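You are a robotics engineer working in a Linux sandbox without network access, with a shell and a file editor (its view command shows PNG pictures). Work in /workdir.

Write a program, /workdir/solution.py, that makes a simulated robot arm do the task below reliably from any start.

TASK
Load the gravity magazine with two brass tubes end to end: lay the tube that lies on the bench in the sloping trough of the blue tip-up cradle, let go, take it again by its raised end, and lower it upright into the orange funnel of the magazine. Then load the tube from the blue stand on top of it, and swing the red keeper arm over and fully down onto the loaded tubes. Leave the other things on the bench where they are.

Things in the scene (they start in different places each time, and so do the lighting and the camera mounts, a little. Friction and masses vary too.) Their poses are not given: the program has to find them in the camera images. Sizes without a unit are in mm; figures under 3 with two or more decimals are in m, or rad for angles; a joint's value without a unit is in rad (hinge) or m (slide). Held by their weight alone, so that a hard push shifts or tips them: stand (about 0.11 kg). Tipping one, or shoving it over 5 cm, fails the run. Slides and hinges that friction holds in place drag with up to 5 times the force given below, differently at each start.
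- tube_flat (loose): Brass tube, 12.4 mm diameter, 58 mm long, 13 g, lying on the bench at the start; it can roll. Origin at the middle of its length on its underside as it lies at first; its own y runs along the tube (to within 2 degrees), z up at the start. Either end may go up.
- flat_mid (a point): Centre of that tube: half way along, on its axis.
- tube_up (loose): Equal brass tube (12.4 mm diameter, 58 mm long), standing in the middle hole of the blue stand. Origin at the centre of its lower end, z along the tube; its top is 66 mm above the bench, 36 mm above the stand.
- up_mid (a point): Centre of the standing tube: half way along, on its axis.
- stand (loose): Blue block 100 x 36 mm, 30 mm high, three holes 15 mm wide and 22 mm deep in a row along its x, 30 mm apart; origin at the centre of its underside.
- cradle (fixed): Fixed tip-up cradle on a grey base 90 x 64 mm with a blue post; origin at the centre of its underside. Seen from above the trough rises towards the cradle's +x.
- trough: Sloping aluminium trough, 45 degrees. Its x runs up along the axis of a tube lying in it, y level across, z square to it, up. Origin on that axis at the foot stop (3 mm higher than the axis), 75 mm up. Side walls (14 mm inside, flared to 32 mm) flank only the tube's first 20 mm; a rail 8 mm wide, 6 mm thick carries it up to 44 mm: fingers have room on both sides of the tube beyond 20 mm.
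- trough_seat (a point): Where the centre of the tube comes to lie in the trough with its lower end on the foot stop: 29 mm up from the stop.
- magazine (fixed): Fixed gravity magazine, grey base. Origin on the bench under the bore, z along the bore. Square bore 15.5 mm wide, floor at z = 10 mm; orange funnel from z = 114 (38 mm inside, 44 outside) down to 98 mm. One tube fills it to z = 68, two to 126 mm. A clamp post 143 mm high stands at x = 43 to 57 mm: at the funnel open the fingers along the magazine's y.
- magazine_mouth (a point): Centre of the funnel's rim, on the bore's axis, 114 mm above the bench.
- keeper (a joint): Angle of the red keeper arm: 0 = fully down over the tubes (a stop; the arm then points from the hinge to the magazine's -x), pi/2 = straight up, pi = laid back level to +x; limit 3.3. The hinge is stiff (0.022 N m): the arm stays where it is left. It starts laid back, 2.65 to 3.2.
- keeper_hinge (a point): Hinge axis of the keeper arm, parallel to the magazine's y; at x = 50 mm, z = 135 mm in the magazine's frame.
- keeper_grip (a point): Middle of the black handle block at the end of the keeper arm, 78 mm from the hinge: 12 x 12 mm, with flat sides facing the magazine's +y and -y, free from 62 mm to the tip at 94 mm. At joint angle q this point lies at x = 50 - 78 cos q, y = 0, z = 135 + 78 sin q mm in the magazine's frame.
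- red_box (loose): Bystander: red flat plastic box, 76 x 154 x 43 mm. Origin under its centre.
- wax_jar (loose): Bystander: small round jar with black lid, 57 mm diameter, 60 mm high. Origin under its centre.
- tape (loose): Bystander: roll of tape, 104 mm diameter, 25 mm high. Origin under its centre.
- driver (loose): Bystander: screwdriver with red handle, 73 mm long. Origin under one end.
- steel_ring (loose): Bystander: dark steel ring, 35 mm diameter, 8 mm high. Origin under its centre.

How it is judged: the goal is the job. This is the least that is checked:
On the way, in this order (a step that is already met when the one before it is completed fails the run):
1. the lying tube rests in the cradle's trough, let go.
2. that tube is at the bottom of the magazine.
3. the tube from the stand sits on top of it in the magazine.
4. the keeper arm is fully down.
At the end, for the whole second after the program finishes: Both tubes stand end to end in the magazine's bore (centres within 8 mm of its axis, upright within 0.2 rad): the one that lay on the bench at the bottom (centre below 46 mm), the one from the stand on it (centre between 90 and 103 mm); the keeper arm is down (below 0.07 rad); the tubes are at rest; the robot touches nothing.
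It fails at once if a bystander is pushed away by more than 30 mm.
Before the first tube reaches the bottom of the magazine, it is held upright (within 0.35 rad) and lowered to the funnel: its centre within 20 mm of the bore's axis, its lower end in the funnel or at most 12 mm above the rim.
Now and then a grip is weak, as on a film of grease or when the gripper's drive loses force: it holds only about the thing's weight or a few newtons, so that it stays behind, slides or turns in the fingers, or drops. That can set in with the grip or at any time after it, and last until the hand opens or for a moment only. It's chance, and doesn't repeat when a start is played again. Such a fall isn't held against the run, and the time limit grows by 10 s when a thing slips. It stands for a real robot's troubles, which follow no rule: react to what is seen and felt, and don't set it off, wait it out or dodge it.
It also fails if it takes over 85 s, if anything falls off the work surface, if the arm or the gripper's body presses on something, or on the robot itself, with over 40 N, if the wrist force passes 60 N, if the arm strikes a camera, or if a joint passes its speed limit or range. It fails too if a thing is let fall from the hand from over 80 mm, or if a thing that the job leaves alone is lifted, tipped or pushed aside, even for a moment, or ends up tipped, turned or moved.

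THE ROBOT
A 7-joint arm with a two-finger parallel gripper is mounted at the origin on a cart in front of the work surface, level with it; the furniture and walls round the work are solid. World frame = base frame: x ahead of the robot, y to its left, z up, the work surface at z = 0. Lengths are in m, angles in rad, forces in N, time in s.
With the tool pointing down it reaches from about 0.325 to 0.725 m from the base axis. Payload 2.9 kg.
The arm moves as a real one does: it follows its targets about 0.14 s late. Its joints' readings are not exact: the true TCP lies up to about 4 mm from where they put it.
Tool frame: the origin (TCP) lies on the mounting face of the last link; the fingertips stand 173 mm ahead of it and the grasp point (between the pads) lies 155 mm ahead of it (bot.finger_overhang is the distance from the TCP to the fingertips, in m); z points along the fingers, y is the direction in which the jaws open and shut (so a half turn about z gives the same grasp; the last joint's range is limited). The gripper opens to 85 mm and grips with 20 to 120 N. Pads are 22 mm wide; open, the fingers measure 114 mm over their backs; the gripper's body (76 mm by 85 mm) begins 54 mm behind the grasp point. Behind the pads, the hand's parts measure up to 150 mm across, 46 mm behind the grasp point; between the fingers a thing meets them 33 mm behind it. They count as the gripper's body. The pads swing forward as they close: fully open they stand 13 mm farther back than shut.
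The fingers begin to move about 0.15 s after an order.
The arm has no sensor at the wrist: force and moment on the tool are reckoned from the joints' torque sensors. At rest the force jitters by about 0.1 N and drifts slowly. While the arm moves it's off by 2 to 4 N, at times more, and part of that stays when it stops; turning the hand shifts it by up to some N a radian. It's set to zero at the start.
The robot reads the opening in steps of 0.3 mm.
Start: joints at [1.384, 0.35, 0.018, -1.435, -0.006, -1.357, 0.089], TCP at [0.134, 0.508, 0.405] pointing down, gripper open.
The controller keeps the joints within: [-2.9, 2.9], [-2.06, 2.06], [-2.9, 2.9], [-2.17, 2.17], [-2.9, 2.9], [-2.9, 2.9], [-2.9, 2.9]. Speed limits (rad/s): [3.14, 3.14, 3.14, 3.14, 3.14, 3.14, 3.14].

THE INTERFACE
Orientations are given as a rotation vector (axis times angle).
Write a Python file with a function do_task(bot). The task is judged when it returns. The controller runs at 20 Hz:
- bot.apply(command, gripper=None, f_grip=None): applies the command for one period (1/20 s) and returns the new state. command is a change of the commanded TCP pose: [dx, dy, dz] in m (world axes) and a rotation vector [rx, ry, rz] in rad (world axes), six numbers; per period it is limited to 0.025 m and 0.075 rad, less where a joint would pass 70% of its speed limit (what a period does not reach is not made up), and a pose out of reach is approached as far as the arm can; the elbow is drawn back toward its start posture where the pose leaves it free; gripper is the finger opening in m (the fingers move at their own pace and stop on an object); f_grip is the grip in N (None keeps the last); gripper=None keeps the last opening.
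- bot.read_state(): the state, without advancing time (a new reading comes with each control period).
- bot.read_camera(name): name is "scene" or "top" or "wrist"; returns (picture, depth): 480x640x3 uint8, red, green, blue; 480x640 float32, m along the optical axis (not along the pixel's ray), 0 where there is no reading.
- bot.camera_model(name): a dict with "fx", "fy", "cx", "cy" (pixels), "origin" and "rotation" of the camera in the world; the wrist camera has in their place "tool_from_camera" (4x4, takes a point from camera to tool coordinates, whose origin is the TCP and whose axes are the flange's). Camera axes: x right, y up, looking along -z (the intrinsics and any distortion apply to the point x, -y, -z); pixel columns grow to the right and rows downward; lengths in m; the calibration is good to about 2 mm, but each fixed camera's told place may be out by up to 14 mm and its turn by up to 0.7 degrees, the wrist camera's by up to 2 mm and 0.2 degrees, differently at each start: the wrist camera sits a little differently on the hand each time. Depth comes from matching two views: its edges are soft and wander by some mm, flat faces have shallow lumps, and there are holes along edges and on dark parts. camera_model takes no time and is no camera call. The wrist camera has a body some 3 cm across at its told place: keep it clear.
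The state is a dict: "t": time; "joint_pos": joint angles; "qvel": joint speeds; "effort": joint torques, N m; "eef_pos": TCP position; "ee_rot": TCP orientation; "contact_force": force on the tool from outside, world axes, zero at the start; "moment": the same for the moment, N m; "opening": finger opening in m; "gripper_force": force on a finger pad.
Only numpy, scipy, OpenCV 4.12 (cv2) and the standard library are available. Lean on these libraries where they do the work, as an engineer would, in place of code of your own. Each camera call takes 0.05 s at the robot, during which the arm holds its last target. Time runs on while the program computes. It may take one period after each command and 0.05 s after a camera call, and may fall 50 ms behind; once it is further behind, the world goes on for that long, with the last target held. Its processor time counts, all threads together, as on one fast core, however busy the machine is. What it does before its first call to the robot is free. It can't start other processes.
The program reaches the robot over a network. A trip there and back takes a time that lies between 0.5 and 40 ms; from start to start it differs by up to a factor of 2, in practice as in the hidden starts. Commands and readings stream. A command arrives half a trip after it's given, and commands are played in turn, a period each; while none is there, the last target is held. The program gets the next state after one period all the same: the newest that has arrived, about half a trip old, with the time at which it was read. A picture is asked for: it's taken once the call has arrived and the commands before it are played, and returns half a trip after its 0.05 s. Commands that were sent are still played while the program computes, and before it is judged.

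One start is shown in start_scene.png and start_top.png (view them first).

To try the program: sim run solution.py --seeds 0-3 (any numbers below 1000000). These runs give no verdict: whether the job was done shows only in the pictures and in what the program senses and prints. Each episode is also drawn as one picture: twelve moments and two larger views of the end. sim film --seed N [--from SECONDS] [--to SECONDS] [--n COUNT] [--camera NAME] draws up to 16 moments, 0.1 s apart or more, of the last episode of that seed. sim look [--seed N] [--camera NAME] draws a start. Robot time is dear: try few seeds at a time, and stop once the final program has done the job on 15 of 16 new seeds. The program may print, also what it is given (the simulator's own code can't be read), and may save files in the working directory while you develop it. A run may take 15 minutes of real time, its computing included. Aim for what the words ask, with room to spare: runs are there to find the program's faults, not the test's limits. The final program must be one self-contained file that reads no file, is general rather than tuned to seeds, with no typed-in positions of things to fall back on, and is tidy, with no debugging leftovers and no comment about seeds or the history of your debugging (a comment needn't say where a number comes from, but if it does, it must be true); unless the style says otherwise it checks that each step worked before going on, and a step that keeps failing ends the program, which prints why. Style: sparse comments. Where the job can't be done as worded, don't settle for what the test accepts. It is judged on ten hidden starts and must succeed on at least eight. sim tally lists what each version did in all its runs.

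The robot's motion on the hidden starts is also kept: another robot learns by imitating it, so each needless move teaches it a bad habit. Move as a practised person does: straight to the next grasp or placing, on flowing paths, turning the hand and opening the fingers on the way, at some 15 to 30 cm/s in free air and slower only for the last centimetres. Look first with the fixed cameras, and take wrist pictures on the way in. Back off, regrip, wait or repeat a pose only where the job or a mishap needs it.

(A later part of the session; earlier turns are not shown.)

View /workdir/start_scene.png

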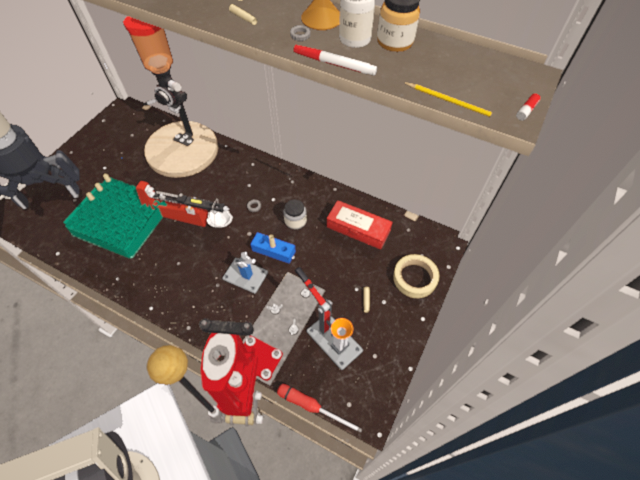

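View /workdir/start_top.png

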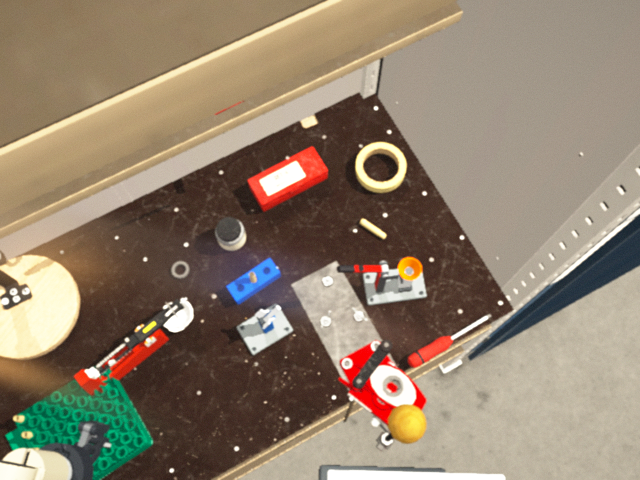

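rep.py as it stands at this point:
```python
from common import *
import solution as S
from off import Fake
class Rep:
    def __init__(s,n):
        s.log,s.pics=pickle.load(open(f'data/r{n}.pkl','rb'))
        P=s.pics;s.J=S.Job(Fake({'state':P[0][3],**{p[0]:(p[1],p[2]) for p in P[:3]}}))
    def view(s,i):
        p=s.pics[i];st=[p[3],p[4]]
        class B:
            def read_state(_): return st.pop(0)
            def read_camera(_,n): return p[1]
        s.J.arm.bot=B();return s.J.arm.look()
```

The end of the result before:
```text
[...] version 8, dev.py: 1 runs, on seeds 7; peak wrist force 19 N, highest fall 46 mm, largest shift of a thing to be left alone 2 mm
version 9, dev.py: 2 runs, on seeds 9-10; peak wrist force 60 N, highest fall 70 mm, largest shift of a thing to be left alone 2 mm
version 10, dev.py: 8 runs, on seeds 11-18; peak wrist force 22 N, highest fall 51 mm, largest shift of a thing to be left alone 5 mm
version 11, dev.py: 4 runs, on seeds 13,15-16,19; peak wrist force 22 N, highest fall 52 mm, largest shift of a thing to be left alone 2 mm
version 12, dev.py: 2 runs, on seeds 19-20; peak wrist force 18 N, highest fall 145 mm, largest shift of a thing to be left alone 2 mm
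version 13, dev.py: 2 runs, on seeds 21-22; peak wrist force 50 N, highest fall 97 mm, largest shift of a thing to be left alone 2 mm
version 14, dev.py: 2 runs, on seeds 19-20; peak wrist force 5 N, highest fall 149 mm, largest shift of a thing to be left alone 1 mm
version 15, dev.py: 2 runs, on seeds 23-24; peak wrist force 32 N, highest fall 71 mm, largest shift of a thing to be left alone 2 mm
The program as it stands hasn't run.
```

```bash
cd /workdir && cat -n solution.py | sed -n '900,$p'
```

```bash
cd /workdir && cat > bore.py <<'E'
from rep import *
ims=[]
for n in (20,23,24):
    R=Rep(n)
    for i,p in enumerate(R.pics):
        if p[0]!='wrist' or i<3: continue
        v,pose=R.view(i)
        d=np.linalg.norm((v.origin-R.J.magazine.origin)[:2])
        if d<0.025 and v.origin[2]>0.3:
            m=S.measure_magazine(v,R.J.magazine)
            if m is None: continue
            u=v.lens@v.rot.T@(m.origin+S.THROAT*S.UP-v.origin);u=(u[:2]/u[2]).astype(int)
            print(n,i,d,v.origin[2],u,np.linalg.norm((v.origin-m.origin)[:2]))
            c=(slice(u[1]-40,u[1]+40),slice(u[0]-40,u[0]+40))
            a=cv2.resize(v.rgb[c][...,::-1].copy(),None,fx=5,fy=5,interpolation=0)
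            z=cv2.applyColorMap(np.clip(v.z[c]/0.13*255,0,255).astype(np.uint8),cv2.COLORMAP_JET);z[v.depth[c]==0]=0
            ims.append(np.vstack([a,cv2.resize(z,None,fx=5,fy=5,interpolation=0)]))
            k=(slice(u[1]-7,u[1]+7),slice(u[0]-7,u[0]+7))
            print(' hsv',[np.percentile(x[k],[10,50,90]) for x in (v.hue,v.sat,v.val)],np.percentile(v.z[k],[10,50,90]))
cv2.imwrite('a.png',np.hstack(ims))
E
python3 bore.py
```

```text
   900	
   901	        tilt = fitting_tilt()
   902	        route = self.route(laid(0.03), self.cradle.trough[:, 2], 0.02 * UP, held.foot)
   903	        for distance in (0.06, 0.0):
   904	            route.run(lambda: route.left <= distance)
   905	            held, view, pose = self.look_at_held(held)
   906	            self.cradle = measure_cradle(view, self.cradle, pose) or self.cradle
   907	            tilt = fitting_tilt() if distance else tilt
   908	            route.bend(laid(0.03))
   909	        droop, free = lean_of(held) + tilt + SLOPE, (PINCH - held.foot) @ held.axis
   910	        path = [laid(0.018), laid(0.002 + free * np.sin(max(-droop, 0)))]
   911	        if droop > 0.15:
   912	            # The tube hangs steeper than the trough: set its foot down, then tip it onto the rail.
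   913	            path.append(pose_at(self.cradle.stop + self.cradle.trough @ [free + 0.003, 0, 0.003], path[0][3:], PINCH))
   914	        arm.advance(path, SLOW)
   915	        arm.release()
   916	
   917	    def take_seated(self, astride):
   918	        """Take the tube in the trough along its axis; open fingers astride it just swing round."""
   919	        arm, depth = self.arm, 0.019
   920	        grasp = lambda tube: end_grasp(tube, self.cradle_yaw(), -SLOPE, depth)
   921	        above = lambda tube, gap: backed(grasp(tube), depth + gap)
   922	        measure = lambda view: measure_seated(view, self.cradle)
   923	        tube = Tube(self.cradle.stop, self.cradle.trough[:, 0])
   924	        if astride:
   925	            route = arm.follow(np.linspace(arm.lead, grasp(tube), 12)[1:], FAST, SLOW)
   926	            route.run(lambda: route.left < 0.10)
   927	            tube = measure(arm.look()[0]) or measure(arm.look()[0])
   928	            if tube is None:
   929	                raise Mishap("the tube does not rest in the trough")
   930	            route.bend(grasp(tube))
   931	            route.run()
   932	            arm.wait(0.4)
   933	        else:
   934	            tube = self.approach(tube, above, measure, "the tube in the trough", tube.axis)
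   935	            arm.advance([above(tube, 0.005), grasp(tube)], SLOW)
   936	        arm.close(GRIP_TUBE)
   937	        return Tube((depth - LENGTH - TIP) * UP, UP), self.cradle.trough @ [0.013, 0, 0.022]
   938	
   939	    def take_standing(self):
   940	        arm, depth = self.arm, 0.016
   941	        tube = Tube(self.stand + (STANDING_TOP - LENGTH) * UP, UP)
   942	        yaws = self.magazine_yaw() + np.arange(-6, 4) * 0.25
   943	        yaw = self.best_pose([end_grasp(tube, y, 0, depth) for y in yaws], self.magazine_yaw())[3]
   944	        above = lambda tube, gap: end_grasp(tube, yaw, 0, -gap)
   945	        tube = self.approach(tube, above, lambda view: measure_standing(view, self.stand),
   946	                             "the tube in the stand")
   947	        self.stand, pose = tube.foot * [1, 1, 0], end_grasp(tube, yaw, 0, depth)
   948	        if not arm.advance([above(tube, 0.006), pose], SLOW):
   949	            raise Mishap("the fingers were stopped over the stand")
   950	        arm.close(GRIP_TUBE)
   951	        return Tube((depth - LENGTH - TIP) * UP, UP), 0.035 * UP
   952	
   953	    def insert(self, held, lift, loaded):
   954	        """Carry the tube to the funnel and let go with its foot well down the bore."""
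   955	        arm = self.arm
   956	
   957	        def upright(height, yaw):
   958	            tilt = np.clip(lean_of(held), -0.03, 0.03) - lean_of(held)
   959	            return pose_at(self.magazine.origin + height * UP, (yaw, tilt, 0), held.foot)
   960	
   961	        for _ in range(TRIES):
   962	            planned, yaw = lean_of(held), self.magazine_yaw()
   963	            if abs(planned) > 1.1:
   964	                raise Mishap("the tube has turned across the fingers")
   965	            if abs(planned) > 0.12:
   966	                yaws = [reachable_yaw(yaw + k * np.pi / 8, self.magazine.origin) for k in range(16)]
   967	                yaw = self.best_pose([upright(0.085, y) for y in yaws], yaw)[3]
   968	            route = self.route(upright(RIM + 0.02, yaw), UP, lift, held.foot)
   969	            route.run()
   970	            arm.move(upright(RIM + 0.010, yaw), SLOW)
   971	            held, view, _ = self.look_at_held(held)
   972	            found, lift = measure_magazine(view, self.magazine), None
   973	            self.magazine = found or self.magazine
   974	            if not found or abs(lean_of(held) - planned) > 0.15:
   975	                continue
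   976	            free = -held.foot @ held.axis - TIP * np.cos(lean_of(held)) - 0.011 * abs(np.sin(lean_of(held)))
   977	            depth = max(RIM + 0.003 - free, FLOOR + LENGTH + 0.004)
   978	            arm.move([upright(RIM, yaw), upright(THROAT + 0.006, yaw)], SLOW)
   979	            arm.centre(held.foot)
   980	            if arm.advance(upright(min(depth, THROAT), yaw), SLOW):
   981	                break
   982	            lift = 0.02 * UP
   983	        else:
   984	            raise Failure("the tube will not go down the funnel")
   985	        arm.release()
   986	        arm.move(shifted(arm.lead, 0.035 * UP), BRISK)
   987	        self.check_loaded(arm.look()[0], loaded)
   988	
   989	    def check_loaded(self, view, loaded):
   990	        """The first tube sinks out of the funnel; the second one's top stands where two tubes reach."""
   991	        self.magazine = measure_keeper(view, self.magazine) or self.magazine
   992	        if loaded and not self.stacked(view):
   993	            view = self.inspect(self.magazine.origin)
   994	            if not measure_stack(view, self.magazine):
   995	                raise Failure("the second tube has sunk into the bore, so the first is not under it")
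   996	            if not self.stacked(view):
   997	                raise Mishap("the tube does not sit on the first one")
   998	        if not loaded and measure_stack(view, self.magazine):
   999	            raise Mishap("the tube has not slid down the bore")
  1000	
  1001	    def stacked(self, view):
  1002	        return abs((measure_stack(view, self.magazine) or 0) - FLOOR - 2 * LENGTH) < 0.007
  1003	
  1004	    def search(self, loaded):
  1005	        """Find a lost tube: a Bar on the bench, "trough", "stand" or "magazine"."""
  1006	        arm = self.arm
  1007	        lost = arm.pose_of(arm.state)[:3]
  1008	        arm.settle()
  1009	        if arm.holding:
  1010	            self.put_down()
  1011	            lost = arm.lead[:3]
  1012	        arm.release()
  1013	        places = {"trough": self.cradle.stop, "magazine": self.magazine.origin}
  1014	        if loaded:
  1015	            places["stand"] = self.stand
  1016	        near = [name for name, point in places.items() if np.linalg.norm((point - lost)[:2]) < 0.06]
  1017	        if near or arm.lead[2] < 0.06:
  1018	            arm.move(backed(arm.lead, 0.03), BRISK)
  1019	        arm.wait(0.6)
  1020	
  1021	        def clues():
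  1022	            view = arm.look()[0]
  1023	            yield from (name for name in near if self.lies_in(name, view, loaded))
  1024	            yield measure_lying(view, lost, 0.13) or self.new_bar()
  1025	            yield from (name for name in near if self.lies_in(name, self.inspect(places[name]), loaded))
  1026	            self.route(self.home).run()
  1027	            arm.wait(0.5)
  1028	            yield self.new_bar()
  1029	            yield from (name for name in places if name not in near
  1030	                        and self.lies_in(name, self.inspect(places[name]), loaded))
  1031	            raise Failure("the tube is lost")
  1032	
  1033	        return next(clue for clue in clues() if clue)
  1034	
  1035	    def put_down(self):
  1036	        """Return a tube that sits badly in the fingers to the trough."""
  1037	        held = measure_held(*self.arm.look())
  1038	        if held:
  1039	            self.lay_in_trough(held)
  1040	        self.arm.holding = False
  1041	
  1042	    def inspect(self, point):
  1043	        """A picture from straight above a point."""
  1044	        self.route(pose_at(point * [1, 1, 0] + 0.34 * UP, (self.magazine_yaw(), 0, 0), self.arm.eye)).run()
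  1045	        self.arm.wait(0.5)
  1046	        return self.arm.look()[0]
  1047	
  1048	    def lies_in(self, name, view, loaded):
  1049	        if name == "trough":
  1050	            return measure_seated(view, self.cradle) is not None
  1051	        if name == "stand":
  1052	            return measure_standing(view, self.stand) is not None
  1053	        if loaded:
  1054	            return self.stacked(view)
  1055	        return brass_in_bore(view, self.magazine) and not measure_stack(view, self.magazine)
  1056	
  1057	    def new_bar(self):
  1058	        """A lying tube that the fixed cameras see where they saw nothing at the start."""
  1059	        bars = []
  1060	        for view, first in zip(self.fixed_views(), self.first_views):
  1061	            view.place(first.rot, first.origin)
  1062	            bars += spot_lying(view, self.middle, 0.45, since=first)
  1063	        offset = 0 if self.offset is None else self.offset
  1064	        taken = cKDTree(self.clutter[self.clutter[:, 2] < 0.06, :2])
  1065	        bars = (bar._replace(middle=bar.middle + offset) for bar in merge_bars(bars))
  1066	        return next((bar for bar in bars if bar.contrast > 40 and taken.query(bar.middle[:2])[0] > 0.012), None)
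  1067	
  1068	    def load(self, place, loaded):
  1069	        """Bring the tube from its place into the magazine, on top of `loaded` others."""
  1070	        for attempt in range(TRIES):
  1071	            try:
  1072	                if attempt:
  1073	                    place = self.search(loaded)
  1074	                if isinstance(place, Bar):
  1075	                    self.lay_in_trough(self.pick_lying(place))
  1076	                    self.insert(*self.take_seated(astride=True), loaded)
  1077	                elif place == "trough":
  1078	                    self.insert(*self.take_seated(astride=False), loaded)
  1079	                elif place == "stand":
  1080	                    self.insert(*self.take_standing(), loaded)
  1081	                return
  1082	            except Mishap as mishap:
  1083	                print(f"Tube {loaded + 1}: {mishap}.")
  1084	        raise Failure(f"tube {loaded + 1} could not be loaded in {TRIES} tries")
  1085	
  1086	    def swing_keeper(self):
  1087	        arm, reach = self.arm, HANDLE + 0.002
  1088	        grasp = lambda m, angle: pose_at(m.handle(angle, reach) + 0.007 * UP, (self.magazine_yaw(), 0, 0))
  1089	        hover = lambda m: backed(grasp(m, m.angle), 0.032)
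  1090	        arm.opening = AJAR
  1091	        self.route(hover(self.magazine)).run()
  1092	        keeper = self.magazine = measure_keeper(arm.look()[0], self.magazine) or self.magazine
  1093	        if not arm.advance([backed(grasp(keeper, keeper.angle), 0.022), grasp(keeper, keeper.angle)], SLOW):
  1094	            raise Mishap("the fingers were stopped over the handle")
  1095	        arm.close(GRIP_KEEPER)
  1096	        arm.trimming = False
  1097	        arm.follow([grasp(keeper, a) for a in np.linspace(keeper.angle, min(keeper.angle, 0.45), 24)], 0.15, SLOW).run()
  1098	
  1099	        def lowered(angle):
  1100	            """The handle creeps in the pads as it pivots, so the last stretches are taken from pictures."""
  1101	            view, pose = arm.look()
  1102	            x, _, z = (pose[:3] - 0.007 * UP - keeper.hinge) @ keeper.rot
  1103	            now = measure_keeper(view, keeper) or Magazine(keeper.origin, keeper.yaw, np.arctan2(z, -x))
  1104	            goal = pose[:3] + now.handle(min(angle, now.angle)) - now.handle(now.angle)
  1105	            return np.r_[goal[:2], np.clip(goal[2], now.origin[2] + RIM + TIP - 0.010, arm.lead[2]), arm.lead[3:]]
  1106	
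  1107	        arm.move(lowered(0.1), SLOW)
  1108	        arm.advance(lowered(-0.08), 0.035)
  1109	        arm.wait(0.1)
  1110	        arm.relax()
  1111	
  1112	    def close_keeper(self):
  1113	        arm = self.arm
  1114	        for _ in range(TRIES):
  1115	            try:
  1116	                self.swing_keeper()
  1117	            except Mishap as mishap:
  1118	                print(f"Keeper: {mishap}.")
  1119	            arm.release()
  1120	            arm.trimming = True
  1121	            arm.move(shifted(arm.lead, 0.05 * UP), BRISK)
  1122	            arm.settle()
  1123	            found = measure_keeper(arm.look()[0], self.magazine)
  1124	            found = found or measure_keeper(self.inspect(self.magazine.hinge), self.magazine)
  1125	            if not found:
  1126	                raise Failure("the keeper is no longer to be seen")
  1127	            if found.angle < 0.04:
  1128	                return
  1129	            self.magazine = found
  1130	        raise Failure("the keeper will not go down")
  1131	
  1132	
  1133	def do_task(bot):
  1134	    try:
  1135	        job = Job(bot)
  1136	        job.load(job.bars[0], 0)
  1137	        job.load("stand", 1)
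  1138	        job.close_keeper()
  1139	        print("Both tubes are loaded and the keeper is down.")
  1140	    except (Failure, Mishap) as reason:
  1141	        print(f"Stopped: {reason}.")
```

```text
20 12 0.010729731109515134 0.339485325687179 [311  98] 0.009024884544467718
 hsv [array([6., 7., 8.]), array([42., 44., 46.]), array([168., 171., 173.])] [0.0106 0.0117 0.0127]
20 17 0.006149624888932691 0.33984688489501236 [317  81] 0.0018677847850426307
 hsv [array([15., 19., 20.]), array([79., 84., 93.]), array([192.5, 225. , 229. ])] [0.0165 0.0195 0.041 ]
23 16 0.014110828008922265 0.33988807307642943 [317  86] 0.0032571784349695833
 hsv [array([19., 20., 21.]), array([87., 90., 93.]), array([207.5, 217. , 224. ])] [0.0169 0.0192 0.0339]
24 16 0.01143516759909111 0.3396776747593806 [314  91] 0.0056862003864761885
 hsv [array([20., 22., 24.]), array([71.5, 76. , 80. ]), array([209.5, 223. , 231. ])] [-1.      0.0193  0.0374]
```

View /workdir/a.png

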